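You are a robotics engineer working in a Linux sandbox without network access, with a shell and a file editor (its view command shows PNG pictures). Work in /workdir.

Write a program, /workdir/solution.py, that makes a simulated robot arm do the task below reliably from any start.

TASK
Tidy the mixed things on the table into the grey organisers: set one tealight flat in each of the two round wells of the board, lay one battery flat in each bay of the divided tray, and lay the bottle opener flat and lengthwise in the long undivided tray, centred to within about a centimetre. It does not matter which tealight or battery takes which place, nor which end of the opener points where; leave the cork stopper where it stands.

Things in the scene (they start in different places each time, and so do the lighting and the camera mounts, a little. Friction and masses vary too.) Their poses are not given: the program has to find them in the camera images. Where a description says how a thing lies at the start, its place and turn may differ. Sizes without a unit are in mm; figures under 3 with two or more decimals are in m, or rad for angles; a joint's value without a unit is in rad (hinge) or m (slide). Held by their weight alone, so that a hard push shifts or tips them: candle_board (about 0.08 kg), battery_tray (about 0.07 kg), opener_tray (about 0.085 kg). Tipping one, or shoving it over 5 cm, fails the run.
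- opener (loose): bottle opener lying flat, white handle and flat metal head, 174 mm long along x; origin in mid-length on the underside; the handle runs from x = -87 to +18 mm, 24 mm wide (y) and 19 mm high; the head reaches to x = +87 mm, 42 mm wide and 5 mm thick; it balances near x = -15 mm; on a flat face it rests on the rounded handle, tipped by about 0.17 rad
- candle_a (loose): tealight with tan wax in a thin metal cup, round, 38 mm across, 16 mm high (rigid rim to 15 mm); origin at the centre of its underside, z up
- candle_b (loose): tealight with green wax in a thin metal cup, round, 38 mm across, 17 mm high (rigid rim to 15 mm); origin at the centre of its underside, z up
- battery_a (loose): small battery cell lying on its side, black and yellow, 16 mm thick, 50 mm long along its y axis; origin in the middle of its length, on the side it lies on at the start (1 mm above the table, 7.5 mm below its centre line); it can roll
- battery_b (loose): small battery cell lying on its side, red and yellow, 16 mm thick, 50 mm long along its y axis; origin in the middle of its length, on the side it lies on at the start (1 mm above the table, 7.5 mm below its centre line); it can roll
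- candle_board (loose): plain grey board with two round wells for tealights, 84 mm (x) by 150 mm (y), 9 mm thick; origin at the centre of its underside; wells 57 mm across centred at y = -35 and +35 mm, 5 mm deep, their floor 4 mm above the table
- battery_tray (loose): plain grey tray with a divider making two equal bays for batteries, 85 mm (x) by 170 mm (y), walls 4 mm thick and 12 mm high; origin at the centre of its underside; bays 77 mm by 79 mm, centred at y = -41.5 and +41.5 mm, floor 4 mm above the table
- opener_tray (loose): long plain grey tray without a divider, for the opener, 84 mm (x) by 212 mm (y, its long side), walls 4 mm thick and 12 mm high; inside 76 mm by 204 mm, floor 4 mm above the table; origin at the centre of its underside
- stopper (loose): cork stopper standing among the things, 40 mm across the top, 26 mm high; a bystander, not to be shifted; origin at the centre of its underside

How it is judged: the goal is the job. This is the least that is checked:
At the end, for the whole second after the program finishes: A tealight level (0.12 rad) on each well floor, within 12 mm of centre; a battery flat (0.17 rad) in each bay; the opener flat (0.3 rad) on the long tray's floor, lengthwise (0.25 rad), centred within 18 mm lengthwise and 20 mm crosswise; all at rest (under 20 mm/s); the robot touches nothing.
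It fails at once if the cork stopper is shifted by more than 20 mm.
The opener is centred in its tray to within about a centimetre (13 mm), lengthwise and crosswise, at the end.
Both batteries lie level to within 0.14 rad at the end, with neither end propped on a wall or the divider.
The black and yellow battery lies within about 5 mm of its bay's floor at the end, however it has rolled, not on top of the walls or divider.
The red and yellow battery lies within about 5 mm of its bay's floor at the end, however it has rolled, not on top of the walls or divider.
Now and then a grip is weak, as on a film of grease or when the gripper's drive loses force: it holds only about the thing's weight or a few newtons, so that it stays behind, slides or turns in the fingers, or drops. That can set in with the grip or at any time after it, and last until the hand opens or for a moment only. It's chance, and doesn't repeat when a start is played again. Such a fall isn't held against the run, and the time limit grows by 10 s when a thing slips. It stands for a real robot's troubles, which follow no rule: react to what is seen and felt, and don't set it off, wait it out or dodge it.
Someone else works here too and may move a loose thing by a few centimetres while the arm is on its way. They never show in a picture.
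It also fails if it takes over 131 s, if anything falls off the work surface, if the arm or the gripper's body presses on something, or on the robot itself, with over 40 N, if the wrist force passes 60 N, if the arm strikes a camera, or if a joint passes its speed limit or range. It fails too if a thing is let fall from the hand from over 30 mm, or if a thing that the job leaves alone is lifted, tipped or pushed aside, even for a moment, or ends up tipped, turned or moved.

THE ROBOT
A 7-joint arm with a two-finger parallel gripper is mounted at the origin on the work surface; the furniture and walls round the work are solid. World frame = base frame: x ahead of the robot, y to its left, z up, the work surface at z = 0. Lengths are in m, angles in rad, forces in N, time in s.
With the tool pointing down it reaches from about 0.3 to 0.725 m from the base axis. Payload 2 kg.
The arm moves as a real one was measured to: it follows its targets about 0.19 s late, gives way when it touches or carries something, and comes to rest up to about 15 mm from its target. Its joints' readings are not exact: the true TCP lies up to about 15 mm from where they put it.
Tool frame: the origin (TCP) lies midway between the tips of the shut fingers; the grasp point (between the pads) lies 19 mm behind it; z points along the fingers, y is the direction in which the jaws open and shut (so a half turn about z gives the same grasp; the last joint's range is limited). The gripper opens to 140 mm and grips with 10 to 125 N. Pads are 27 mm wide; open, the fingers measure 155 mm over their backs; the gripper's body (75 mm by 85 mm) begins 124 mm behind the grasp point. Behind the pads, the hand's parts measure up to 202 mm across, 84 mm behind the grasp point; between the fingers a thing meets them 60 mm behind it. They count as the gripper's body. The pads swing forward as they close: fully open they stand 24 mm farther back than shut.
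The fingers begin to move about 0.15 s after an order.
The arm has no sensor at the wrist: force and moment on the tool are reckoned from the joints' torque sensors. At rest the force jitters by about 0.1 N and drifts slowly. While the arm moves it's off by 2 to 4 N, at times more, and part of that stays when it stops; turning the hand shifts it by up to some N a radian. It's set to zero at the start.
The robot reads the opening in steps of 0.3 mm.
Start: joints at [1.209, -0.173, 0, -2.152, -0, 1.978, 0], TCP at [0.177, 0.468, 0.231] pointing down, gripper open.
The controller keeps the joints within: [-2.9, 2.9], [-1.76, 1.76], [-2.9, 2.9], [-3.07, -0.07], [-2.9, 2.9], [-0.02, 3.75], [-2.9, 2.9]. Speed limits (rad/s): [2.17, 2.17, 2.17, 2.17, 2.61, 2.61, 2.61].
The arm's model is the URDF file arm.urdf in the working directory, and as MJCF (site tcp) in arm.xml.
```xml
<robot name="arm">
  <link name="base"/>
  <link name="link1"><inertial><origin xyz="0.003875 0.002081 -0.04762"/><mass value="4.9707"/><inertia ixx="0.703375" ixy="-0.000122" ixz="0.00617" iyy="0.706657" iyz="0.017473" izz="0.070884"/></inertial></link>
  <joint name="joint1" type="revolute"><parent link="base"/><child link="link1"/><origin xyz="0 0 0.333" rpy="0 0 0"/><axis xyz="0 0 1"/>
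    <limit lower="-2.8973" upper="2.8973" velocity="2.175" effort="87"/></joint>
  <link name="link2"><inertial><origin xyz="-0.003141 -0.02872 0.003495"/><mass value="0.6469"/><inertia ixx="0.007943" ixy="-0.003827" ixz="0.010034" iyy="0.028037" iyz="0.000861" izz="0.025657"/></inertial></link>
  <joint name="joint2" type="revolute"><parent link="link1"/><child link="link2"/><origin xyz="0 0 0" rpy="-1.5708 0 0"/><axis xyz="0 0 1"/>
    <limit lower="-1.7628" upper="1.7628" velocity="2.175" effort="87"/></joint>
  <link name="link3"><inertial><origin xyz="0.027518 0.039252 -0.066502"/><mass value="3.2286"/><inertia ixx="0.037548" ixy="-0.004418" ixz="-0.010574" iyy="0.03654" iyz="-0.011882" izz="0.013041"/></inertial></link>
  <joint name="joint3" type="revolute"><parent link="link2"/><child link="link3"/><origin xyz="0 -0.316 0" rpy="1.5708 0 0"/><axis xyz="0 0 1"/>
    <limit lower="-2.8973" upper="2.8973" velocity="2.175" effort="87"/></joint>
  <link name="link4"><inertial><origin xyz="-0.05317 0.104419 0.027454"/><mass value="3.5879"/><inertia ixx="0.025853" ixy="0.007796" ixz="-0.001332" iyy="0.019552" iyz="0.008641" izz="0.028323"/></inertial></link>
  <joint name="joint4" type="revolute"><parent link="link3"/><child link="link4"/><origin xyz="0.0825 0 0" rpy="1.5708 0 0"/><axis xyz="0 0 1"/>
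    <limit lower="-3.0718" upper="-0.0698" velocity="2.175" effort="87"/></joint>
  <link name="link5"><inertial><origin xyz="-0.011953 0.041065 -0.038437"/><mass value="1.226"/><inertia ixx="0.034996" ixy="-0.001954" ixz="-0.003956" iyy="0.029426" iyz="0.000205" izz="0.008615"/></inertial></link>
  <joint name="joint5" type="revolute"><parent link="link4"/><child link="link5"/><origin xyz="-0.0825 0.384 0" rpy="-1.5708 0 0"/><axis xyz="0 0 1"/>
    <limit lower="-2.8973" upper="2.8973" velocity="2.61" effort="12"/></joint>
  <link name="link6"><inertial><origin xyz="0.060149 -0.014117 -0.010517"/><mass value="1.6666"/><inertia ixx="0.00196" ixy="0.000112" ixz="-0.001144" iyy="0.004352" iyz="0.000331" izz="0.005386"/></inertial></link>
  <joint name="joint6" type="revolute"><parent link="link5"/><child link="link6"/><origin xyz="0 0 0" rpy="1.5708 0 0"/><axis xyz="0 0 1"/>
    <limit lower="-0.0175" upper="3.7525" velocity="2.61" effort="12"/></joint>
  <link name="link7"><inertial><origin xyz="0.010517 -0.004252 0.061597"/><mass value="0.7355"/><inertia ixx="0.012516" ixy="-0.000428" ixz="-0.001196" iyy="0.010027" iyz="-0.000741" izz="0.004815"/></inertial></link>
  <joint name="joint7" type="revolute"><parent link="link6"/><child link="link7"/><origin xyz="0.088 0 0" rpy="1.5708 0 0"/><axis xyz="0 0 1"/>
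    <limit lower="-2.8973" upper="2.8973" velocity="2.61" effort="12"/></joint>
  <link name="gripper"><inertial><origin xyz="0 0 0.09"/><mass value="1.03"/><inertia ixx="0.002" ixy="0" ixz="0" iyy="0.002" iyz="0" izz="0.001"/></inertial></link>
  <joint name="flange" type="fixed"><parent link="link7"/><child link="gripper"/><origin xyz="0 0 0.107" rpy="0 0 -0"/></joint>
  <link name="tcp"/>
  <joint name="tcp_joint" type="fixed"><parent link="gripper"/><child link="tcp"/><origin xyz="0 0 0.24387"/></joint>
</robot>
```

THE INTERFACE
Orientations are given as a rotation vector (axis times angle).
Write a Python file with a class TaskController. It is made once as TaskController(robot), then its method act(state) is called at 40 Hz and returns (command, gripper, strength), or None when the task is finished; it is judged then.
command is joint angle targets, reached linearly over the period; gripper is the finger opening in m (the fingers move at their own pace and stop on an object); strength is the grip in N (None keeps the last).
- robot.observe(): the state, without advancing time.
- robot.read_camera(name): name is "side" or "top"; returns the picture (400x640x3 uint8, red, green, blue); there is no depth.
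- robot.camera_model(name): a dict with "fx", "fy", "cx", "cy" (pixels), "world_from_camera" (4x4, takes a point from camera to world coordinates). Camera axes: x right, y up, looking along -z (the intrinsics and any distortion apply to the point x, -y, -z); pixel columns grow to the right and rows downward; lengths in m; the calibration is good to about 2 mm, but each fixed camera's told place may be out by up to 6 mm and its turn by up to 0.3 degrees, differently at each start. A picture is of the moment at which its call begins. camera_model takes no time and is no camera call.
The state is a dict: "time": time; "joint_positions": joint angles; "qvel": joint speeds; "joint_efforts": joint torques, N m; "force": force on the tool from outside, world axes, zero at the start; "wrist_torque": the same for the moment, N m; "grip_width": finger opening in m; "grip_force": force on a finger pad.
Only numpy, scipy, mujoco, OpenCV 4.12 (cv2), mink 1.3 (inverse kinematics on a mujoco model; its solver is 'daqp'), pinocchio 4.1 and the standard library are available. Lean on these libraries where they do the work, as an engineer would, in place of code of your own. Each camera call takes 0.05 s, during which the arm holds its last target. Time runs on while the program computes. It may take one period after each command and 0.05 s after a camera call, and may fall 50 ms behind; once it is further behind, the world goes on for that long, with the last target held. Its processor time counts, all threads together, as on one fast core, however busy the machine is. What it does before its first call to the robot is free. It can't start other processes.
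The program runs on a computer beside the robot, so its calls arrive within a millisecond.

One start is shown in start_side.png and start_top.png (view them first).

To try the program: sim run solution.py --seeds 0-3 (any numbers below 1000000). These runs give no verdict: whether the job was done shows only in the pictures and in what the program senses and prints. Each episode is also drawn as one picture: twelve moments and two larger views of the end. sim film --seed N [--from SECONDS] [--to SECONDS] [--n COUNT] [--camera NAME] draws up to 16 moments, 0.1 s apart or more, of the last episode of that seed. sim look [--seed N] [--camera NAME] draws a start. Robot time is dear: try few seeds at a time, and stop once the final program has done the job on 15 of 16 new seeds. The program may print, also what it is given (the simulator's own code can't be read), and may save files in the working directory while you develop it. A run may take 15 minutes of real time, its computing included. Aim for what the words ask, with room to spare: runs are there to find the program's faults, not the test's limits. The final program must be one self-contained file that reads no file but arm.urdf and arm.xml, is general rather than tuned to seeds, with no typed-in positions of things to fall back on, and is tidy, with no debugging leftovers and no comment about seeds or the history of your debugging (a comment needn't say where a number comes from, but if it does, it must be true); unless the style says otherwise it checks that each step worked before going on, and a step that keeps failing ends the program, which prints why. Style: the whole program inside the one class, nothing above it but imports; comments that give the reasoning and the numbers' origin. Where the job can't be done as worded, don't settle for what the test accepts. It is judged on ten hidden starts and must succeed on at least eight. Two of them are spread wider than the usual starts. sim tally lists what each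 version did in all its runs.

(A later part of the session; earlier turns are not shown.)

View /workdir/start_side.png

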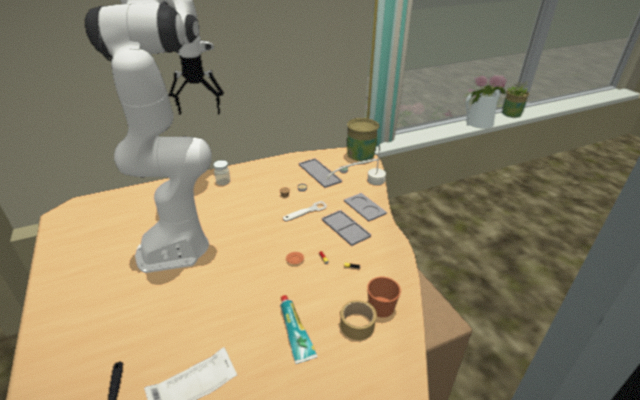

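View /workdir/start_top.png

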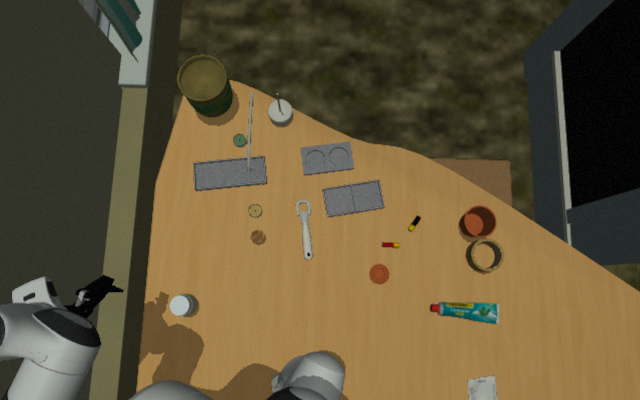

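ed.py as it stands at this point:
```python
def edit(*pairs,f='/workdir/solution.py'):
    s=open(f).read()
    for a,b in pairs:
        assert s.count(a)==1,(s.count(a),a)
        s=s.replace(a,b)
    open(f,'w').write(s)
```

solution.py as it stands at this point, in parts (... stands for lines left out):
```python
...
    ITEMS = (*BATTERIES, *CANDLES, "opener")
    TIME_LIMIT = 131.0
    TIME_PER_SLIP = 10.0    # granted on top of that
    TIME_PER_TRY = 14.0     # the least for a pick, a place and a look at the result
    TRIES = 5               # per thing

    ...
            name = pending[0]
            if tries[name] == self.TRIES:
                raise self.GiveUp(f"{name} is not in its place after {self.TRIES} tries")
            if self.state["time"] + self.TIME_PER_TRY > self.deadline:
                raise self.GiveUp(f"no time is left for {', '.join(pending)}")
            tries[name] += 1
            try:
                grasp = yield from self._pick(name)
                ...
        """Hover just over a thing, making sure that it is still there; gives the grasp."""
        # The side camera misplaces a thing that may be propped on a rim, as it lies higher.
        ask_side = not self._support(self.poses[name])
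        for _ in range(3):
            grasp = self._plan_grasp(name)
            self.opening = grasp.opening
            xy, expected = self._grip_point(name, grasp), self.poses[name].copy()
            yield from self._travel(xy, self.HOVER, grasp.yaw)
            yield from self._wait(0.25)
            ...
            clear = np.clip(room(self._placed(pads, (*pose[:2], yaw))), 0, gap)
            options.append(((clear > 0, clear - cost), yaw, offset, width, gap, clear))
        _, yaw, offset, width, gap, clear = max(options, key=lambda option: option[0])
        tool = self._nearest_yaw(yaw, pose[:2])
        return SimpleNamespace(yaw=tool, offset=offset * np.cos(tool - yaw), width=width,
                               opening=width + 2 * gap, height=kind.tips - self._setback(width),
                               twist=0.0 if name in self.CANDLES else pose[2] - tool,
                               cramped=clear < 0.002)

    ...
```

```bash
cd /workdir; python3 - <<'E'
from ed import edit
edit(('''        tool = self._nearest_yaw(yaw, pose[:2])
''','''        tool = self._nearest_yaw(yaw, pose[:2])
        # With no room at all, take hold of what stands above the 12 mm walls.
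        tips = kind.tips if clear > 0 else 0.013 - self._support(pose)
'''),("height=kind.tips - self._setback(width)","height=tips - self._setback(width)"),
('''            if self.state["time"] + self.TIME_PER_TRY > self.deadline:
                raise self.GiveUp(f"no time is left for {', '.join(pending)}")
''',''),
('''        for _ in range(3):
            grasp =''','''        for _ in range(3):
            if self.state["time"] + self.TIME_PER_TRY > self.deadline:
                raise self.GiveUp(f"no time is left for {', '.join(self._pending())}")
            grasp ='''),
("TIME_PER_TRY = 14.0     # the least for a pick","TIME_PER_TRY = 15.0     # a pick"))
E
sed -n 1,560p solution.py; awk 'length>104' solution.py
```

```bash
cd /workdir; sed -n 560,1010p solution.py
```

```text
from collections import deque
from functools import cache
from itertools import product
from types import SimpleNamespace

import cv2
import mink
import mujoco
import numpy as np
from scipy import fft
from scipy.spatial.transform import Rotation


class TaskController:
    """Puts two batteries, two tealights and a bottle opener into their organisers.

    The top camera finds the things, but the arm hides the fingers from it; the side camera
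    sees the fingers, but not how far away they are. Cameras and joint readings are each out by
    more than a tealight's 9.5 mm of play in its well, so one Kalman filter estimates all these
    errors from things seen by both cameras, the hand's silhouette and touches of the table.

    The job is a generator that yields once per control period. Lengths are in m, except in
    the shape models, which are in mm. A pose on the table is (x, y, heading of the long axis).
    """

    class Setback(Exception):
        """A step went wrong in a way that a fresh look and another try may cure."""

    class GiveUp(Exception):
        """The job cannot be finished."""

    # ---- The job (sizes from the task's description) ----
    # Organisers: length, width, height. Longest first, as a short one also fits into a long one.
    ORGANISERS = {"opener_tray": (0.212, 0.084, 0.012),
                  "battery_tray": (0.170, 0.085, 0.012),
                  "candle_board": (0.150, 0.084, 0.009)}
    FLOOR = 0.004
    # slots: places along the organiser. width: of the part that is gripped.
    # grip_at: place of the grip along the thing; the opener is held where it balances, and
    # its 24 mm handle has begun to taper there.
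    # tips: height of the fingertips above the thing's underside. The fingers do not fit into
    # a 5 mm deep well beside a tealight, so they hold it high enough to clear the board.
    KINDS = {
        "battery": SimpleNamespace(home="battery_tray", slots=(-0.0415, 0.0415),
                                   width=0.016, grip_at=0.0, tips=0.0025),
        "candle": SimpleNamespace(home="candle_board", slots=(-0.035, 0.035),
                                  width=0.038, grip_at=0.0, tips=0.0065),
        "opener": SimpleNamespace(home="opener_tray", slots=(0.0,),
                                  width=0.0225, grip_at=-0.015, tips=0.0025)}
    BATTERIES = ("battery_a", "battery_b")
    CANDLES = ("candle_a", "candle_b")
    ROUND = (*CANDLES, "stopper")
    # Batteries go first, so that they have stopped rolling by the end.
    ITEMS = (*BATTERIES, *CANDLES, "opener")
    TIME_LIMIT = 131.0
    TIME_PER_SLIP = 10.0    # granted on top of that
    TIME_PER_TRY = 15.0     # a pick, a place and a look at the result
    TRIES = 5               # per thing

    # ---- Motion ----
    DT = 0.025
    GRIP = 25.0             # N; ample for things this light, and gentle on a thin cup
    HOVER = 0.055           # a carried thing clears the 26 mm stopper, yet cannot fall far
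    HIGH = 0.105            # clears the pots and the jar, which stand about 75 mm high
    REACH = (0.27, 0.76)
    ASIDE = (1.2, -1.35)    # bearings at which the arm, posed as at the start, hides no work
    # Joint and flange stiffness and damping of the arm's own controller, its joint friction and
    # its gravity error: rounded from a regression on recorded motion.
    JOINT_K = np.array([40.0, 30, 50, 25, 35, 25, 10])
    JOINT_D = np.array([4.8, 6.2, 5.8, 4.8, 3.2, 2.4, 1.05])
    FLANGE_K = np.repeat([400.0, 15.0], 3)
    FLANGE_D = np.repeat([37.0, 2.0], 3)
    FRICTION = np.array([0.65, 0.85, 0.5, 0.68, 0.68, 0.5, 0.32])
    SAG = np.array([0, 0.85, 0, -0.5, 0, -0.09, 0])

    # ---- Vision ----
    # Pictures are resampled onto the table plane: rows along x, columns along y.
    CELL = 0.0025           # a little finer than a pixel of the top camera
    CORNER = np.array([0.14, -0.56])
    GRID = np.array([272, 448])
    MATCH = 0.5             # least similarity (1 is perfect) at which a thing counts as seen

    def __init__(self, robot):
        cv2.setNumThreads(1)
        self.robot = robot
        self.model = mujoco.MjModel.from_xml_path("arm.xml")
        self.model.opt.gravity[:] = 0       # the arm carries its own weight
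        self.data = mujoco.MjData(self.model)
        self.ik = mink.Configuration(self.model)
        self.tcp_task = mink.FrameTask("tcp", "site", position_cost=1.0, orientation_cost=0.5)
        # Joint 3 stays at zero, which keeps the elbow upright.
        self.elbow_task = mink.PostureTask(self.model, cost=[0, 0, 0.05, 0, 0, 0, 0])

        # Errors of the 7 joint readings, then of each camera's place and turn. The spreads
        # follow from the stated bounds: 15 mm at the TCP, 6 mm and 0.3 degrees per camera.
        self.errors = np.zeros(19)
        self.covariance = np.diag(np.square([0.007] * 7 + ([0.004] * 3 + [0.003] * 3) * 2))
        self.cameras = {name: robot.camera_model(name) for name in ("top", "side")}
        self.table_colour = {}
        self.table = None           # the cells of the grid that lie on the table
        self.clutter = None         # those that scenery covers, seen from above
        self.poses = {}

        self.state = robot.observe()
        self.reference = deque([np.array(self.state["joint_positions"])] * 9, maxlen=9)
        self.integral = np.zeros(7)
        self.opening = 0.06
        self.deadline = self.TIME_LIMIT
        self.job = self._run()

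    def act(self, state):
        self.state = state
        try:
            self.reference.append(next(self.job))
        except StopIteration:
            return None
        return self._command(), self.opening, self.GRIP

    # ------------------------------------------------------------------ the job

    def _run(self):
        try:
            yield from self._tidy()
            print("Done: all five things were seen in their places.")
        except self.GiveUp as reason:
            print(f"Giving up: {reason}.")

    def _tidy(self):
        if self._survey():
            yield from self._look_from_above()
        self._align_cameras()
        tries = dict.fromkeys(self.ITEMS, 0)
        while pending := self._pending():
            name = pending[0]
            if tries[name] == self.TRIES:
                raise self.GiveUp(f"{name} is not in its place after {self.TRIES} tries")
            tries[name] += 1
            try:
                grasp = yield from self._pick(name)
                yield from self._place(name, grasp)
                if self._pending():
                    continue
            except self.Setback as reason:
                print(f"{self.state['time']:.1f} s, {name}: {reason}; looking again.")
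            # After a setback, and when all seems done, beliefs are checked from above.
            yield from self._look_from_above()

    def _kind(self, name):
        return self.KINDS[name.split("_")[0]]

    def _pending(self):
        """The things that do not have a slot to themselves."""
        slots = [(self._kind(name).home, self._slot_of(name)) for name in self.ITEMS]
        return [name for i, name in enumerate(self.ITEMS)
                if slots[i][1] is None or slots[i] in slots[:i]]

    def _slot_of(self, name):
        """The slot in which a thing lies properly, or None."""
        kind = self._kind(name)
        along, across, turn = self._relative(self.poses[name], self.poses[kind.home])
        slot = min(kind.slots, key=lambda s: abs(along - s))
        off = np.abs([along - slot, across])
        axis = np.abs(self._direction(turn))
        if name == "opener":        # well inside the centimetre that is asked for
            good = off.max() < 0.008 and axis[1] < 0.13
        elif name in self.CANDLES:      # 9.5 mm of play, less 2 mm for the measurement
            good = np.hypot(*off) < 0.0075
        else:                       # it may have rolled up to a wall, but no end lies on one
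            good = np.all(off + 0.025 * axis + 0.006 * axis[::-1] < [0.0395, 0.0385])
        return slot if good else None

    def _pick(self, name):
        """Take a thing up; gives the grasp, with the TCP's height above the thing's underside."""
        grasp = yield from self._approach(name)
        xy, yaw = self._grip_point(name, grasp), grasp.yaw
        support = self._support(self.poses[name])
        grip_z = support + grasp.height
        if support or grasp.cramped:
            # The fingers may come down on an organiser's rim; then they grip from just above it.
            if (yield from self._feel_down(xy, grip_z, yaw)):
                grip_z = self._here()[2] + 0.002
        else:
            deepest = -self._setback(grasp.opening) - self._height_margin() - 0.006
            if not (yield from self._feel_down(xy, deepest, yaw)):
                raise self.Setback("the fingers did not meet the table")
            if not self._learn_from_touch():
                raise self.Setback("a finger came down on something")
        xy = self._grip_point(name, grasp)      # the touch has improved the calibration
        yield from self._move(xy, grip_z, yaw)
        yield from self._settle()

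        yield from self._fingers(0.0)
        # The pads give, so a good grip reads 1 to 2.5 mm small; with a wall caught it reads large.
        if not -0.006 < self.state["grip_width"] - grasp.width < 0.0012:
            raise self.Setback("the fingers did not close on it properly")
        grasp.height = max(grasp.height, self._height() - support - 0.0005)
        yield from self._move(xy, self._carry_height(name), yaw, speed=0.15)
        self._check_grip(grasp, "it slipped out on lifting")
        return grasp

    def _approach(self, name):
        """Hover just over a thing, making sure that it is still there; gives the grasp."""
        # The side camera misplaces a thing that may be propped on a rim, as it lies higher.
        ask_side = not self._support(self.poses[name])
        for _ in range(3):
            if self.state["time"] + self.TIME_PER_TRY > self.deadline:
                raise self.GiveUp(f"no time is left for {', '.join(self._pending())}")
            grasp = self._plan_grasp(name)
            self.opening = grasp.opening
            xy, expected = self._grip_point(name, grasp), self.poses[name].copy()
            yield from self._travel(xy, self.HOVER, grasp.yaw)
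            yield from self._wait(0.25)
            if self._glance(name if ask_side else None) == "there":
                # A last look, as low as is safe without feeling: just above the stopper's 26 mm.
                low = self._support(expected) + 0.026 + self._height_margin()
                yield from self._move(xy, low - self._setback(grasp.opening), grasp.yaw)
                yield from self._settle()
                if self._glance(name if ask_side else None) != "moved":
                    return grasp
            yield from self._look_from_above()
            # If it has not moved after all, the side view was hidden or misled.
            ask_side &= np.linalg.norm((self.poses[name] - expected)[:2]) > 0.005
        raise self.Setback("it does not stay where it was seen")

    def _place(self, name, grasp):
        """Lay the held thing in a free slot, lengthwise to the organiser."""
        kind = self._kind(name)
        height, rest_z = self._carry_height(name), self.FLOOR + grasp.height
        slot = self._free_slot(name)

        def goal():
            home = self.poses[kind.home]
            centre = home[:2] + slot * self._direction(home[2])
            tool = self._nearest_yaw(home[2] - grasp.twist, centre)
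            return centre + grasp.offset * self._direction(tool), tool

        xy, yaw = goal()
        # Carried slowly, so that a thing that slips out does not fly or roll far.
        yield from self._move(xy, height, yaw, speed=0.35)
        yield from self._wait(0.25)
        self._check_grip(grasp, "it dropped on the way")
        if self._glance(kind.home) == "moved":
            xy, yaw = goal()
            yield from self._move(xy, height, yaw, speed=0.2)

        # Stop just above the 12 mm walls for a last look and correction.
        if not (yield from self._feel_down(xy, rest_z + 0.016, yaw, speed=0.06)):
            yield from self._settle()
            if self._glance(kind.home) == "moved":
                yield from self._move(xy, self.HOVER, yaw)
            xy, yaw = goal()
            yield from self._move(xy, self._here()[2], yaw)
            # Go by height rather than press on for a touch: in a weak grip the thing would slide
            # up unfelt, and the fingers would wedge themselves into a well.
            yield from self._feel_down(xy, rest_z, yaw)
        yield from self._wait(0.2)
        self._check_grip(grasp, "it dropped on the way down")
        excess = self._height() - rest_z

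        yield from self._let_go()
        self.poses[name] = np.r_[xy - grasp.offset * self._direction(yaw), yaw + grasp.twist]
        if excess > 0.004:
            raise self.Setback(f"it touched down {1000 * excess:.0f} mm too high")

    def _let_go(self):
        """Open just enough to free the thing, so as to miss the walls, and rise empty-handed."""
        x, y, z, yaw = self._here()
        held = self.state["grip_width"]
        yield from self._fingers(held + (0.012 if held < 0.045 else 0.008))
        if self.state["grip_width"] < self.opening - 0.002:
            # The fingers' backs press on the organiser and would lift it: ease off.
            yield from self._fingers((held + self.state["grip_width"]) / 2)
        yield from self._move((x, y), max(self.HOVER, z + 0.02), yaw, speed=0.15)

    def _carry_height(self, name):
        """The opener sticks out 10 cm from the fingers, so it has to pass over the pots."""
        return self.HIGH if name == "opener" else self.HOVER

    def _check_grip(self, grasp, complaint):
        """The fingers keep closing, so they shut when the thing is gone."""
        if self.state["grip_width"] < grasp.width - 0.008:
            self.deadline += self.TIME_PER_SLIP
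            raise self.Setback(complaint)

    def _free_slot(self, name):
        """The slot farthest from other things in the organiser, else the farther to reach."""
        kind = self._kind(name)
        home = self.poses[kind.home]

        def merit(slot):
            xy = home[:2] + slot * self._direction(home[2])
            room = min(np.linalg.norm(self.poses[n][:2] - xy) for n in self.ITEMS if n != name)
            return min(room, 0.06), np.linalg.norm(xy - self.poses[name][:2])

        return max(kind.slots, key=merit)

    def _support(self, pose):
        """Height of the surface under a thing: an organiser's floor or the table."""
        for name in self.ORGANISERS.keys() & self.poses.keys():
            off = np.abs(self._relative(pose, self.poses[name])[:2])
            if np.all(2 * off < self.ORGANISERS[name][:2]):
                return self.FLOOR
        return 0.0

    def _grip_point(self, name, grasp):
        return self.poses[name][:2] + grasp.offset * self._direction(grasp.yaw)

    def _plan_grasp(self, name):
        """The grasp that leaves the fingers most room on both their sides."""
        kind, pose = self._kind(name), self.poses[name]
        if not self.REACH[0] < np.linalg.norm(pose[:2]) < self.REACH[1]:
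            raise self.GiveUp(f"{name} lies out of reach")

        # Ways to hold it: yaw, the TCP's offset across the pads, the width between them, and
        # how much room it is worth giving up to avoid that way.
        ways = [(pose[2], kind.grip_at, kind.width, 0.0)]
        if name in self.BATTERIES:
            # One that has rolled up to a wall is taken by its 50 mm length, near the pads' edge.
            ways += [(pose[2] + np.pi / 2, offset, 0.050, 0.003 + abs(offset) / 9)
                     for offset in (0.0, -0.009, 0.009)]
        elif name in self.CANDLES:
            # Any yaw will do; best if the side camera sees between the fingers.
            sight = self._bearing(pose[:2] - self._camera("side")[1][:2])
            ways = [(sight + turn, 0.0, kind.width, 0.002 * abs(turn))
                    for turn in np.radians(np.arange(-90, 90, 10))]

        room, options = self._free_room(name), []
        for (yaw, offset, width, cost), gap in product(ways, (0.007, 0.005, 0.010, 0.013)):
            # All that the fingers, 27 mm wide and 7.5 mm thick, sweep over as they close.
            x, y, side = np.meshgrid(np.linspace(-0.0135, 0.0135, 8),
                                     np.linspace(-gap, 0.0075, 7), (-1, 1))
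            pads = np.c_[offset + x.ravel(), (side * (width / 2 + gap + y)).ravel(), np.zeros(x.size)]
            clear = np.clip(room(self._placed(pads, (*pose[:2], yaw))), 0, gap)
            options.append(((clear > 0, clear - cost), yaw, offset, width, gap, clear))
        _, yaw, offset, width, gap, clear = max(options, key=lambda option: option[0])
        tool = self._nearest_yaw(yaw, pose[:2])
        # With no room at all, take hold of what stands above the 12 mm walls.
        tips = kind.tips if clear > 0 else 0.013 - self._support(pose)
        return SimpleNamespace(yaw=tool, offset=offset * np.cos(tool - yaw), width=width,
                               opening=width + 2 * gap, height=tips - self._setback(width),
                               twist=0.0 if name in self.CANDLES else pose[2] - tool,
                               cramped=clear < 0.002)

    def _free_room(self, name):
        """A function giving the distance of some points from all that the fingers must miss."""
        # Specks and the thin rod, which offers no resistance, are not obstacles.
        taken = self._grow(~self._grow(~self.clutter, 0.0075), 0.0075)
        for other in self.poses.keys() - {name, *self.ORGANISERS}:
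            taken |= self._outline(other)
        field = self.CELL * cv2.distanceTransform((~taken).astype(np.uint8), cv2.DIST_L2, 5)

        def room(points):
            least = field[tuple(self._cell(points[:, :2]).T)].min()
            # The fingers may go inside an organiser, but not onto its 4 mm walls or divider.
            for other, size in self.ORGANISERS.items():
                local = np.abs(self._relative(points, self.poses[other])[:, :2])
                outside = np.max(local - np.divide(size[:2], 2), axis=1)
                if other == "battery_tray":
                    outside = np.maximum(outside, -local[:, 0] - 0.002)
                least = min(least, np.abs(outside + 0.002).min() - 0.002)
            return least

        return room

    def _nearest_yaw(self, yaw, xy):
        """Of the yaws half a turn apart, the nearest that keeps joint 7 well inside its range."""
        bearing, now = self._bearing(xy), self._here()[3]
        options = bearing + (yaw - bearing) % np.pi - np.array([0, np.pi])
        return min(options[np.abs(options - bearing) < 2.5], key=lambda y: abs(y - now))

    def _look_from_above(self):
        """Swing the arm to the nearer side for a survey; to the other if it hides something."""
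        x, y, z, yaw = self._here()
        if self.opening == 0 and self.state["grip_width"] > 0.003:
            # Something is held askew: it is set down, not let fall.
            if z > 0.012:
                yield from self._feel_down((x, y), 0.012, yaw, speed=0.04)
            yield from self._let_go()
        yield from self._move((x, y), max(z, self.HIGH), yaw)
        now = np.arctan2(y, x)
        for bearing in sorted(self.ASIDE, key=lambda b: abs(b - now)):
            yield from self._move(0.5 * self._direction(bearing), 0.23, yaw + bearing - now)
            yield from self._wait(0.25)
            if not (missing := self._survey()):
                return
        raise self.GiveUp(f"cannot find {', '.join(missing)}")

    # ------------------------------------------------------------------ motion

    def _tcp(self, readings, errors=None):
        """True place and rotation of the tool for some joint readings."""
        self.data.qpos[:] = readings + (self.errors if errors is None else errors)[:7]
        mujoco.mj_kinematics(self.model, self.data)
        site = self.data.site("tcp")
        return site.xpos.copy(), site.xmat.reshape(3, 3).copy()

    def _height(self):
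        return self._tcp(self.state["joint_positions"])[0][2]

    def _here(self):
        """The tool's reference (x, y, z, yaw), the yaw unwrapped to agree with joints 1 and 7."""
        joints = self.reference[-1]
        place, rotation = self._tcp(joints)
        rough = joints[0] - joints[6]
        yaw = np.arctan2(rotation[1, 0], rotation[0, 0])
        return np.r_[place, np.unwrap([rough, yaw])[1]]

    def _path(self, xy, z, yaw, shares):
        """Joint references for the given shares of the way, along an arc round the base."""
        def polar(x, y, *rest):
            return np.array([np.hypot(x, y), np.arctan2(y, x), *rest])

        def down(angle):
            return mink.SO3.from_rpy_radians(np.pi, 0.0, angle)

        begin, end = polar(*self._here()), polar(*xy, z, yaw)
        joints = self.reference[-1]
        # Contact or a new calibration leaves a small tilt, which is taken out gradually.
        tilt = (down(begin[3]).inverse() @ mink.SO3.from_matrix(self._tcp(joints)[1])).log()
        self.ik.update(joints + self.errors[:7])
        for share in shares:
            radius, bearing, height, angle = begin + share * (end - begin)
            self.elbow_task.set_target((1 - share) * joints + self.errors[:7])
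            self.tcp_task.set_target(mink.SE3.from_rotation_and_translation(
                down(angle) @ mink.SO3.exp((1 - share) * tilt),
                np.r_[radius * self._direction(bearing), height]))
            before = self.ik.q.copy()
            for _ in range(2):
                step = mink.solve_ik(self.ik, [self.tcp_task, self.elbow_task], 1.0, "daqp", 1e-6)
                self.ik.integrate_inplace(step, 1.0)
            # Near full stretch the elbow would race: a step of over 1.75 rad/s takes extra periods.
            periods = 1 + int(np.abs(self.ik.q - before).max() / (1.75 * self.DT))
            yield from np.linspace(before, self.ik.q, periods + 1)[1:] - self.errors[:7]

    def _move(self, xy, z, yaw, speed=0.7):
        """Minimum-jerk move, whose top speed is 1.875 times its mean."""
        here = self._here()
        distance = np.linalg.norm(np.r_[xy, z] - here[:3])
        swing = self._bearing(xy) - self._bearing(here)
        twist = swing - (yaw - here[3])
        # Joints 1 and 7 stay under two thirds of their speed limits; the root bounds acceleration.
        duration = max(1.875 * max(distance / speed, abs(swing) / 1.35, abs(twist) / 1.6),
                       2.0 * np.sqrt(distance), 0.8 * np.sqrt(abs(twist)), 0.2)
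        u = np.linspace(0, 1, int(duration / self.DT) + 2)[1:]
        yield from self._path(xy, z, yaw, u ** 3 * (10 - 15 * u + 6 * u ** 2))

    def _travel(self, xy, z, yaw):
        """Coming in from the side, stay above the clutter until over the goal."""
        if self._here()[2] > self.HIGH:
            yield from self._move(xy, self.HIGH, yaw)
        yield from self._move(xy, z, yaw)

    def _feel_down(self, xy, z, yaw, speed=0.025):
        """Go down at an even pace until something is touched; tells whether it was."""
        steps = int(abs(self._here()[2] - z) / (speed * self.DT)) + 1
        pace = np.convolve(np.ones(steps), np.hanning(10))
        forces, heights = [self.state["force"][2]] * 4, []
        for joints in self._path(xy, z, yaw, np.cumsum(pace) / pace.sum()):
            yield joints
            forces.append(self.state["force"][2])
            heights.append(self._height())
            # In motion the reading wanders by up to 4 N, so a touch is a quick rise beyond that,
            # or a smaller one that stops the hand once it is under way.
            stalled = len(heights) > 16 and heights[-4] - heights[-1] < 0.5 * speed * self.DT
            limit = np.median(forces[-16:-3]) + (2.5 if stalled else 5.5)
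            if forces[-1] > min(limit, forces[0] + 11.0):
                self.reference.extend([np.array(self.state["joint_positions"])] * 9)
                return True
        return False

    def _wait(self, seconds):
        for _ in range(round(seconds / self.DT)):
            yield self.reference[-1]

    def _settle(self):
        """Wait for the arm to arrive within a millimetre, but for no more than 0.7 s."""
        yield from self._wait(0.2)
        for _ in range(20):
            miss = self._tcp(self.state["joint_positions"])[0] - self._here()[:3]
            if np.linalg.norm(miss) < 0.001:
                return
            yield self.reference[-1]

    def _fingers(self, opening):
        """Order an opening and wait until the fingers have stopped."""
        self.opening = opening
        yield from self._wait(0.25)
        for _ in range(10):
            before = self.state["grip_width"]
            yield from self._wait(0.1)
            if abs(self.state["grip_width"] - before) < 0.0004:
                return

    def _command(self):
        """Joint targets that make the soft, lagging arm follow the reference.

        The arm acts as a spring towards its target, so the target is set off by the torque
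        that inertia, damping and friction will take. About four periods of plain delay remain;
        feedback against the reference of that age removes the rest of the error.
        """
        model, data, ref = self.model, self.data, self.reference
        speed = (ref[-1] - ref[-3]) / (2 * self.DT)
        data.qpos[:], data.qvel[:] = ref[-2], speed
        mujoco.mj_forward(model, data)
        data.qacc[:] = (ref[-1] - 2 * ref[-2] + ref[-3]) / self.DT ** 2
        torque, jacobian = np.zeros(7), np.zeros((6, 7))
        mujoco.mj_rne(model, data, 1, torque)
        mujoco.mj_jacBody(model, data, jacobian[:3], jacobian[3:], model.body("gripper").id)
        stiffness = np.diag(self.JOINT_K) + jacobian.T * self.FLANGE_K @ jacobian
        damping = np.diag(self.JOINT_D) + jacobian.T * self.FLANGE_D @ jacobian
        torque += damping @ speed + self.FRICTION * np.tanh(speed / 0.01) - self.SAG

        error = ref[-5] - self.state["joint_positions"]
        if np.abs(ref[-1] - ref[0]).max() < 0.03:       # integrate only when slow or at rest
            self.integral += 3.0 * self.DT * np.clip(error, -0.01, 0.01)
            self.integral = np.clip(self.integral, -0.03, 0.03)
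        else:
            self.integral *= 0.95
        target = ref[-2] + np.linalg.solve(stiffness, torque) + 0.7 * error + self.integral
        return np.clip(target, model.jnt_range[:, 0] + 0.02, model.jnt_range[:, 1] - 0.02)

    # ------------------------------------------------------------------ calibration

    def _camera(self, name, errors=None):
        """A camera's corrected 3x4 projection matrix, and its place."""
        told = self.cameras[name]
        errors = self.errors if errors is None else errors
        shift, turn = errors[7:].reshape(2, 2, 3)[int(name == "side")]
        frame = np.asarray(told["world_from_camera"])
        place = frame[:3, 3] + shift
        axes = Rotation.from_rotvec(turn).as_matrix() @ frame[:3, :3] * [1, -1, -1]
        lens = np.array([[told["fx"], 0, told["cx"]], [0, told["fy"], told["cy"]], [0, 0, 1]])
        return lens @ axes.T @ np.c_[np.eye(3), -place], place

    def _project(self, name, points, errors=None):
        matrix = self._camera(name, errors)[0]
        image = points @ matrix[:, :3].T + matrix[:, 3]
        return image[..., :2] / image[..., 2:]

    def _unproject(self, name, pixel, z, errors=None):
        matrix, place = self._camera(name, errors)
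        ray = np.linalg.solve(matrix[:, :3], np.r_[pixel, 1])
        return place + ray * (z - place[2]) / ray[2]

    def _learn(self, residual, noise):
        """Kalman update towards residual(errors) = 0; refuses what is over 4 sigma out."""
        value = residual(self.errors)
        slope = np.array([residual(self.errors + 1e-5 * e) - value for e in np.eye(19)]).T / 1e-5
        weight = np.linalg.inv(slope @ self.covariance @ slope.T + noise ** 2 * np.eye(len(value)))
        if value @ weight @ value > 16:
            return False
        gain = self.covariance @ slope.T @ weight
        old, self.errors = self.errors, self.errors - gain @ value
        self.covariance = self.covariance - gain @ slope @ self.covariance
        # What is known of a thing is its place in the picture, so it moves with the camera.
        for pose in self.poses.values():
            pose[:2] = self._unproject("top", self._project("top", np.r_[pose[:2], 0], old), 0)[:2]
        return True

    def _align_cameras(self):
            return self._paint([(part + offset, 255) for part in parts], (size, size), (0.7, 0.7), fine=6)
                best, pose = score[cell], near + np.r_[(first + cell - corner - anchor) * self.CELL, turn]
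            return np.array([(x, s * w, z) for x, w in outline for s in (-1, 1) for z in heights]) / 1000
```

```text
    def _align_cameras(self):
        """Tie the two cameras together through the things that both see clearly."""
        picture = self._picture("side", frames=2)
        for name in (*self.ORGANISERS, *self.ITEMS):
            view = self._view("side", picture)
            pose = self.poses[name]
            seen, score = self._find(view, name, pose, radius=0.04)
            if score > 0.7:
                above = self._project("top", np.r_[pose[:2], 0.01])
                beside = self._project("side", np.r_[seen[:2], 0.01])
                self._learn(lambda e: self._project("side", self._unproject("top", above, 0.01, e), e)
                            - beside, noise=0.2 if name in self.ORGANISERS else 0.4)

    def _learn_from_touch(self):
        """The lowest corner of the fingertips is on the table; False if it cannot be."""
        joints, width = self.state["joint_positions"], self.state["grip_width"]

        def lowest(errors):
            place, rotation = self._tcp(joints, errors)
            corner = np.abs(rotation[2, :2]) @ [0.0135, width / 2 + 0.0075]
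            return place[2:] + self._setback(width) - corner

        return self._learn(lowest, noise=0.0008)

    def _height_margin(self):
        """How far out the tool's height may be: 2 mm of tracking and 2.5 sigma of calibration."""
        joints = self.reference[-1]
        slope = np.array([self._tcp(joints + 1e-5 * e)[0][2] for e in np.eye(7)])
        slope = (slope - self._tcp(joints)[0][2]) / 1e-5
        return 0.002 + 2.5 * np.sqrt(slope @ self.covariance[:7, :7] @ slope)

    def _learn_from_hand(self, picture):
        """Match the black hand's silhouette in a side picture, to a fraction of a pixel."""
        def middle(errors):
            origin, axes = self._tcp(picture.joints, errors)
            return self._project("side", origin - 0.07 * axes[:, 2], errors)

        size = 80
        expected = middle(self.errors)
        corner = np.round(expected) - size // 2
        grey = cv2.getRectSubPix(picture.rgb.mean(axis=2), (size, size),
                                 tuple(corner + (size - 1) / 2))
        parts = [self._project("side", part) - corner for part in self._hand(picture)]
        # Only the fingers' linkage is compared: above it the hand has grey parts.
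        place, rotation = self._tcp(picture.joints)
        top = max(0, int(self._project("side", place - 0.145 * rotation[:, 2])[1] - corner[1]))

        def silhouette(offset):
            return self._paint([(part + offset, 255) for part in parts], (size, size), (0.7, 0.7), fine=6)

        def smear(image):
            return cv2.GaussianBlur(image, (0, 0), 1.2) + 1e-3 * cv2.GaussianBlur(image, (0, 0), 6)

        black = np.percentile(grey, 3)
        dark = np.clip(1 - (grey - black) / 60, 0, 1).astype(np.float32)
        match = cv2.matchTemplate(dark, silhouette(0)[9:-9, 9:-9], cv2.TM_CCOEFF_NORMED)
        _, score, _, best = cv2.minMaxLoc(match)
        if score < 0.6:
            return
        shift = np.array(best) - 9.0
        for _ in range(4):
            cover = silhouette(shift)
            clear = (cv2.dilate(cover, np.ones((3, 3))) < 0.12).astype(np.float32)
            contrast = smear(grey * clear) / (smear(clear) + 1e-12) - black
            misfit = (grey - black - (1 - cover) * contrast)[top:].ravel()
            slope = np.array([((silhouette(shift - e / 2) - silhouette(shift + e / 2))
                               * contrast)[top:].ravel() for e in np.eye(2)])
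            weighted = slope / (1 + (misfit / 40) ** 2)
            shift += np.linalg.lstsq(weighted @ slope.T, weighted @ misfit)[0]
        self._learn(lambda errors: middle(errors) - expected - shift, noise=0.3)

    # ------------------------------------------------------------------ vision

    def _survey(self):
        """Find everything from above, with the arm out of the way; lists what is missing."""
        view = self._view("top", self._picture("top", frames=2))
        if self.table is None:
            self.table = self._find_table(view)
        missing = []
        for name in (*self.ORGANISERS, *self.ITEMS, "stopper"):
            pose, score = None, 0.0
            if name in self.poses:
                pose, score = self._find(view, name, self.poses[name], radius=0.015)
            # Wrong fits of a small thing score up to about 0.82, of an organiser up to 0.88.
            if score < (0.92 if name in self.ORGANISERS else 0.85):
                rival, merit = self._find(view, name)
                # A fair match where it was expected gives way only to a clearly better one far off.
                far = score > self.MATCH and np.linalg.norm((rival - pose)[:2]) > 0.08
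                if merit > score + 0.1 * far:
                    pose, score = rival, merit
            if score > self.MATCH:
                self.poses[name] = pose
            elif name != "stopper":     # that one only has to be kept clear of
                missing.append(name)
        if self.clutter is None and not missing:
            # Whatever else stands out is scenery, to be ignored in searches and avoided.
            self.clutter = np.linalg.norm(view.features[..., :2], axis=2) > 0.3
            for name in self.poses:
                self.clutter &= ~self._grow(self._outline(name), 0.008)
        return missing

    def _outline(self, name):
        """The cells of the whole grid that a thing covers, seen from above."""
        view = SimpleNamespace(eye=self._camera("top")[1], blur=(0.5, 0.5))
        return self._draw(view, name, self.poses[name], np.zeros(2, int), self.GRID)[1] > 0.5

    def _find_table(self, view):
        """The hull of the largest table-coloured patch; the carpet beyond it can mimic things."""
        tint = np.linalg.norm(cv2.blur(view.features, (3, 3))[..., :2], axis=2)
        bare = ((tint < 0.25) & (view.brightness > 0.55)).astype(np.uint8)
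        bare = cv2.morphologyEx(bare, cv2.MORPH_OPEN, np.ones((7, 7)))
        patch = max(cv2.findContours(bare, cv2.RETR_EXTERNAL, cv2.CHAIN_APPROX_SIMPLE)[0],
                    key=cv2.contourArea)
        hull = cv2.fillConvexPoly(np.zeros_like(bare), cv2.convexHull(patch), 1)
        return ~self._grow(hull == 0, 0.005)

    def _glance(self, name):
        """Look from the side at the hand, and at whether a thing is 'there', 'moved' or 'unseen'."""
        picture = self._picture("side")
        self._learn_from_hand(picture)
        if name is None:
            return "there"
        view, pose = self._view("side", picture), self.poses[name]
        turns = [0.0] if name in self.CANDLES else np.linspace(-0.45, 0.45, 7)
        seen, score = max(self._refine(view, name, pose),
                          self._find(view, name, pose, radius=0.07, turns=turns), key=lambda f: f[1])
        # The side camera judges depth about half as well as sideways, and large things best.
        sight = self._bearing(pose[:2] - view.eye[:2])
        depth, sideways, _ = self._relative(seen, np.r_[pose[:2], sight])
        slack, swivel = (0.003, 0.06) if name in (*self.ORGANISERS, "opener") else (0.005, 0.35)
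        if np.hypot(depth / 2, sideways) < slack and abs(seen[2] - pose[2]) < swivel:
            return "there" if score > self.MATCH else "unseen"
        if score < 0.7:
            return "unseen"
        self.poses[name] = seen
        return "moved"

    def _picture(self, camera, frames=1):
        state = self.robot.observe()
        rgb = np.mean([self.robot.read_camera(camera) for _ in range(frames)], 0, dtype=np.float32)
        return SimpleNamespace(rgb=rgb, joints=np.array(state["joint_positions"]),
                               width=state["grip_width"])

    def _view(self, camera, picture):
        """A picture's features on the table plane, and where the robot does not hide them."""
        matrix, eye = self._camera(camera)
        plane = [[0, self.CELL, self.CORNER[0]], [self.CELL, 0, self.CORNER[1]], [0, 0, 0], [0, 0, 1]]
        rgb = cv2.warpPerspective(picture.rgb, matrix @ plane, self.GRID[::-1].tolist(),
                                  flags=cv2.INTER_LINEAR | cv2.WARP_INVERSE_MAP)
        # Most of the nearer half is bare table, which serves as the white balance. Its
        # saturation (log red/blue is about 0.75 from above) evens out the cameras' contrast.
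        if camera not in self.table_colour:
            self.table_colour[camera] = np.median(rgb[50:150, 80:-80], axis=(0, 1))
        table = self.table_colour[camera]
        features = self._features(rgb / table) * (0.75 / np.log(table[0] / table[2]))
        # Brightness counts only against its surroundings' median, which removes large shadows.
        features[..., 2] -= self._median(features[..., 2], 25)

        # Blur in cells along y and x: the side camera's pixels are drawn out along its line of sight.
        view = SimpleNamespace(eye=eye, features=features, brightness=rgb[..., 0] / table[0],
                               blur=(0.7, 0.7) if camera == "top" else (2.0, 1.3))
        robot = [(self._on_plane(view, part), 255) for part in self._hand(picture) + self._arm(picture)]
        view.visible = ~self._grow(self._paint(robot, self.GRID, (0.5, 0.5), fine=1) > 0.5, 0.005)
        if camera == "side":        # beyond the table it sees a wall as grey as the organisers
            view.visible &= self.table
        elif self.clutter is not None:
            view.visible &= ~self._grow(self.clutter, 0.0025)
        return view

    @staticmethod
    def _features(rgb):
        """Blueness, redness and brightness, all zero on bare table. As log ratios the first two
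        ignore shadows; brightness does not, and so gets half the weight."""
        logs = np.log((rgb + np.float32(0.15)) / np.float32(1.15))     # the offset calms dark noise
        return cv2.transform(logs, np.array([[-0.5, -0.5, 1], [1.5, -1.5, 0], [1 / 6] * 3]))

    @staticmethod
    def _median(features, cells):
        """Running median; OpenCV's is fast over wide windows only for bytes."""
        level = np.clip(features * 150 + 160, 0, 255).astype(np.uint8)
        return (cv2.medianBlur(level, cells) - np.float32(159.5)) / 150

    def _find(self, view, name, near=None, radius=1.0, turns=(0.0,)):
        """A thing's best pose, near a given one or else anywhere, and its similarity."""
        if near is None:
            # Steps of heading that move the thing's ends by a few mm; organisers have no front.
            count = 1 if name in self.ROUND else 60 if name == "opener" else 20
            turns = np.arange(count) / count * np.pi * (1 if name in self.ORGANISERS else 2)
            near = np.r_[self.CORNER + self.CELL * self.GRID / 2, 0]
        return self._refine(view, name, self._search(view, name, near, radius, turns))

    def _window(self, name, pose, radius=0.0):
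        """First cell and size of the part of the grid round a thing."""
        half = max(np.linalg.norm(part[:, :2], axis=1).max() for part, _ in self._shape(name))
        half += radius + 0.035      # seen from the side, a thing's top lies well behind its foot
        first = self._cell(pose[:2] - half)
        return first, self._cell(pose[:2] + half) + 1 - first

    def _scene(self, view, name, first, size):
        """For a window: the features that the organisers leave unexplained, the organisers'
        own features, and the weight of each cell."""
        cut = np.s_[first[0]:first[0] + size[0], first[1]:first[1] + size[1]]
        features, weight = view.features[cut].copy(), view.visible[cut].copy()
        behind = np.zeros_like(features)
        for other in self.ORGANISERS:
            if other != name and other in self.poses:
                cover = self._draw(view, other, self.poses[other], first, size)[1]
                inside = (cover > 0.9) & weight & (features[..., 0] > 0.3)
                if name == "opener":    # white on grey shows by brightness only, so even out the tints
                    neutral = cover[..., None] * np.float32([0.49, -0.31])
                    features[..., :2] += neutral - cover[..., None] * features[..., :2]
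                    behind[..., :2] += neutral
                elif inside.any():
                    behind[..., :2] += cover[..., None] * np.median(features[inside], axis=0)[:2]
        rest = features - behind
        if name in self.ORGANISERS:
            # Only greyness counts: not the colours of their contents, nor their brightness.
            rest = np.clip(rest, np.float32([0, -0.7, 0]), np.float32([0.9, 0, 0]))
        elif name != "opener":
            # Long thin grey things, such as the rod that arches over the table, would drown a
            # faint thing beneath them, so they are left out.
            blue, red, bright = np.moveaxis(rest, 2, 0)
            grey = ((blue > 0.3) & (red > -1.1 * blue) & (bright > -0.15)).astype(np.uint8)
            _, labels, stats, _ = cv2.connectedComponentsWithStats(grey)
            length = stats[:, 2:4].max(axis=1)
            long = (length * self.CELL > 0.06) & (stats[:, cv2.CC_STAT_AREA] < 0.4 * length ** 2)
            weight &= ~self._grow(long[labels] & (labels > 0), 0.0025)
            # A small thing has to stand out from its surroundings, whatever their tint.
            rest -= self._median(rest * weight[..., None], 35)
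        return rest, behind, weight.astype(np.float32)

    def _search(self, view, name, near, radius, turns):
        """The pose of best similarity within a radius, to the nearest cell and heading.

        A thing changes the features by change = drawn - cover * behind. The similarity
        2 <rest, change> / (|rest|^2 + |change|^2) expands into correlations, done by FFT.
        """
        first, size = self._window(name, near, radius)
        rest, behind, weight = self._scene(view, name, first, size)
        cells = np.moveaxis(np.indices(size), 0, 2) + first
        allowed = self.table[cells[..., 0], cells[..., 1]]
        places = self.CORNER + self.CELL * cells
        allowed &= np.linalg.norm(places - near[:2], axis=2) < radius
        allowed &= np.linalg.norm(places, axis=2) < self.REACH[1]
        if name == "stopper":       # on grey, the tan tealight looks much like it
            allowed &= behind[..., 0] < 0.1
        corner, extent = self._window(name, near)
        anchor = self._cell(near[:2]) - corner
        padded = [fft.next_fast_len(int(n), real=True) for n in size + extent // 2 + 1]

        def spectra(*layers):
            return fft.rfft2(np.moveaxis(np.dstack(layers), 2, 0), padded)

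        def correlation(spectrum):
            return np.roll(fft.irfft2(spectrum, padded), anchor, (0, 1))[:size[0], :size[1]]

        def dot(a, b):
            return np.einsum("ijk,ijk->ij", a, b)

        # Hidden parts of the thing count a little against it, or a mere sliver would match well.
        toll = 0.15 + 0.85 * weight
        common = spectra(weight[..., None] * rest, -weight * dot(rest, behind))
        energy = spectra(weight * dot(rest, rest), toll, -2 * toll[..., None] * behind,
                         toll * dot(behind, behind))
        best, pose = -np.inf, None
        for turn in turns:
            drawn, cover = self._draw(view, name, near + [0, 0, turn], corner, extent)
            shared = common * spectra(drawn, cover).conj()
            total = energy * spectra(self._surround(name, cover), dot(drawn, drawn),
                                     drawn * cover[..., None], cover ** 2).conj()
            score = 2 * correlation(shared.sum(0)) / np.maximum(correlation(total.sum(0)), 1e-3)
            score[~allowed] = -1
            cell = np.unravel_index(score.argmax(), score.shape)
            if score[cell] > best:
                best, pose = score[cell], near + np.r_[(first + cell - corner - anchor) * self.CELL, turn]
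        return pose

    def _refine(self, view, name, pose):
        """Robust Gauss-Newton fit of the drawn thing to the picture; gives pose and similarity."""
        window = self._window(name, pose)
        rest, behind, weight = self._scene(view, name, *window)

        def change(at):
            drawn, cover = self._draw(view, name, at, *window)
            return drawn - cover[..., None] * behind

        near = weight * self._surround(name, self._draw(view, name, pose, *window)[1]) > 0
        steps = np.diag([0.00125, 0.00125, 0.06 if name in self.BATTERIES else 0.015])
        if name in self.ROUND:
            steps = steps[:2]
        seen = rest[near]
        for iteration in range(6):
            model = change(pose)[near]
            if iteration % 3 == 0:
                slopes = [(change(pose + s) - change(pose - s))[near] / 2 for s in steps]
            # Each feature's contrast is fitted along with the pose, as it depends on the light.
            gains = np.clip((seen * model).sum(0) / ((model ** 2).sum(0) + 1e-6), 0.5, 2)
            misfit = seen - gains * model
            trust = 1 / np.sqrt(1 + (misfit ** 2).sum(1, keepdims=True) / 0.2 ** 2)
            system = np.array([(trust * gains * slope).ravel() for slope in slopes]).T
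            pose = pose + np.clip(np.linalg.lstsq(system, (trust * misfit).ravel())[0], -3, 3) @ steps
        whole = change(pose)
        model = whole[near]
        shown = np.sum(model ** 2)
        hidden = np.sum(whole ** 2) - shown
        if hidden >= 2 * shown:
            return pose, 0.0
        return pose, 2 * np.sum(seen * model) / (np.sum(seen ** 2) + shown + 0.15 * hidden)

    def _surround(self, name, cover):
        """A thing with a margin; wide enough for organisers to be told apart by their length."""
        return self._grow(cover > 0.3, 0.015 if name in self.ORGANISERS else 0.0075).astype(np.float32)

    def _draw(self, view, name, pose, first, size):
        """The features of a thing on bare table, and how much of each cell it covers."""
        organiser = name in self.ORGANISERS
        lift = [0, 0, 0.0 if organiser else self._support(pose)]
        parts = [(self._placed(part, pose) + lift, colour) for part, colour in self._shape(name)]
        if name in self.BATTERIES and (view.eye[:2] - pose[:2]) @ self._direction(pose[2]) < 0:
            parts.reverse()     # the nearer end is painted last
        layers = [(self._on_plane(view, part) - first[::-1],
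                   (0, 0, 0, 0) if colour is None else (*colour, 255)) for part, colour in parts]
        image = self._paint(layers, (*size, 4), view.blur, fine=4 if size.max() < 140 else 1)
        cover = image[..., 3]
        features = self._features(image[..., :3] * np.float32(2.55) + (1 - cover[..., None]))
        if organiser:
            features[..., 2] = 0
        return features, cover

    @staticmethod
    def _paint(layers, shape, blur, fine):
        """Paint the convex hulls of sets of (column, row) points, oversampled, then blur."""
        canvas = np.zeros((shape[0] * fine, shape[1] * fine, *shape[2:]), np.uint8)
        for points, colour in layers:
            fixed = np.round(((points + 0.5) * fine - 0.5) * 16).astype(np.int32)
            cv2.fillConvexPoly(canvas, cv2.convexHull(fixed), colour, cv2.LINE_8, 4)
        image = cv2.resize(canvas, (int(shape[1]), int(shape[0])), interpolation=cv2.INTER_AREA)
        return cv2.GaussianBlur(image.astype(np.float32) / 255, (0, 0), blur[0], sigmaY=blur[1])

    # ------------------------------------------------------------------ shapes

    @classmethod
    @cache
    def _shape(cls, name):
        """A thing as convex parts in painting order, long axis along x, with their colours.

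        Colours are red, green and blue in per cent of the table's; None is a hole. They, and
        the details that the description does not give, were read off the top camera's pictures.
        """
        angles = np.arange(20) * np.pi / 10
        circle = np.c_[np.cos(angles), np.sin(angles)]

        def disc(radius, *heights, x=0):
            return np.array([(x + a, b, z) for a, b in radius * circle for z in heights]) / 1000

        def rod(*sections, z):      # each section is (x, half width, half height)
            return np.array([(x, a * w, z + b * h) for x, w, h in sections for a, b in circle]) / 1000

        def slab(outline, *heights):        # the outline is a list of (x, half width)
            return np.array([(x, s * w, z) for x, w in outline for s in (-1, 1) for z in heights]) / 1000

        if name in cls.ORGANISERS:
            length, width, height = 1000 * np.array(cls.ORGANISERS[name])
            outline = [(-length / 2, width / 2), (length / 2, width / 2)]
            return [(slab(outline, 0, height), (45, 58, 95)), (slab(outline, height), (70, 90, 148))]
        if name == "opener":
            metal = (100, 128, 203)
            return [(slab([(43, 20.3), (74, 20.3), (82.5, 14.5), (86.5, 6)], 6, 10), metal),
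                    (slab([(52, 12), (74, 12), (78, 5)], 8), None),
                    (slab([(16, 7), (45, 14), (51, 13)], 6, 11), metal),
                    (rod((-87, 7, 5), (-80, 12, 9), (-20, 12, 9), (17, 7, 5), z=9.5), (78, 98, 148)),
                    (rod((-85, 6, 4), (-79, 9, 7), (-20, 9, 7), (17, 5, 4), z=11.5), (110, 138, 205)),
                    (disc(4, 17, x=-74), (15, 15, 20))]
        if name == "stopper":
            return [(np.r_[disc(17, 0), disc(20, 26)], (82, 73, 70))]
        if name in cls.CANDLES:
            wax = (96, 102, 102) if name == "candle_a" else (52, 88, 108)
            return [(disc(18.7, 0, 15), (43, 53, 78)), (disc(16.5, 14), wax)]
        body = (10, 11, 14) if name == "battery_a" else (75, 12, 14)
        cap = (42, 52, 80)
        return [(rod((-24.5, 6.5, 6.5), z=8.5), cap),
                (rod((-24.5, 7.5, 7.5), (8, 7.5, 7.5), z=8.5), body),
                (rod((8, 7.5, 7.5), (24, 7.5, 7.5), z=8.5), (98, 105, 18)),
                (rod((24, 6.5, 6.5), z=8.5), cap)]

    @staticmethod
    def _setback(width):
        """How far the fingertips stand behind the TCP. They swing on 100 mm links, which gives
        the stated 24 mm when fully open."""
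        return np.sqrt(0.1 ** 2 - 0.005 ** 2) - np.sqrt(0.1 ** 2 - (width / 2 - 0.005) ** 2)

    def _hand(self, picture):
        """The hand as convex parts in the world; the sizes were fitted to side pictures."""
        def bar(a, b, thickness):
            normal = (b - a)[::-1] * [1, -1] / np.linalg.norm(b - a) * thickness / 2
            return [a + normal, a - normal, b + normal, b - normal]

        # Outlines are (outwards, backwards) from the TCP, each with its half depth.
        tip = 1000 * np.array([picture.width / 2, self._setback(picture.width)])
        link = np.array([5 - tip[0], 99.9 - tip[1]]) / 100
        inner, outer = tip + [7.1, 73.5], tip + [24.5, 78.5]
        outlines = [(tip + [(1.5, 0), (6, 0), (1.5, 69), (6, 69)], 12.5),
                    (tip + [(6, 39), (11.3, 39), (6, 75.5), (11.3, 75.5)], 6.5),
                    (bar(inner, inner + 100 * link, 9.1), 11.5),
                    (bar(outer, outer + 77 * link + 19.6 * link[::-1] * [1, -1], 8.5), 13),
                    (bar(inner, outer, 9.8), 7.5),
                    ([(0, 150.5), (16, 150.5), (38, 176.5), (38, 220), (0, 220)], 17)]
        place, rotation = self._tcp(picture.joints)
        return [place + np.array([(x, side * y, -z) for y, z in outline for x in (-depth, depth)])
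                @ rotation.T / 1000 for outline, depth in outlines for side in (-1, 1)]

    def _arm(self, picture):
        """Generous boxes round the arm's links, to tell what they hide."""
        self._tcp(picture.joints)
        joints = [self.data.body(link).xpos for link in ("link2", "link4", "link6", "link7", "gripper")]
        cube = 0.055 * np.array([(x, y, z) for x in (-1, 1) for y in (-1, 1) for z in (-1, 1)])
        return [np.r_[a + cube, b + cube] for a, b in zip(joints, joints[1:])]

    # ------------------------------------------------------------------ plane geometry

    @staticmethod
    def _direction(angle):
        return np.array([np.cos(angle), np.sin(angle)])

    @staticmethod
    def _bearing(xy):
        return np.arctan2(xy[1], xy[0])

    @staticmethod
    def _placed(points, pose):
        c, s = np.cos(pose[2]), np.sin(pose[2])
        return points @ [[c, s, 0], [-s, c, 0], [0, 0, 1]] + [pose[0], pose[1], 0]

    @classmethod
    def _relative(cls, pose, frame):
        return cls._placed(pose - frame, (0, 0, -frame[2]))

    def _cell(self, xy):
        return np.clip(np.round((xy - self.CORNER) / self.CELL).astype(int), 0, self.GRID - 1)

    def _on_plane(self, view, points):
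        """The (column, row) in the grid at which a camera sees points of the world."""
        rays = points - view.eye
        xy = view.eye[:2] + rays[:, :2] * view.eye[2] / np.maximum(-rays[:, 2:], 0.05)
        return ((xy - self.CORNER) / self.CELL)[:, ::-1]

    def _grow(self, mask, distance):
        size = 2 * round(distance / self.CELL) + 1
        kernel = cv2.getStructuringElement(cv2.MORPH_ELLIPSE, (size, size))
        return cv2.dilate(mask.astype(np.uint8), kernel) > 0
```

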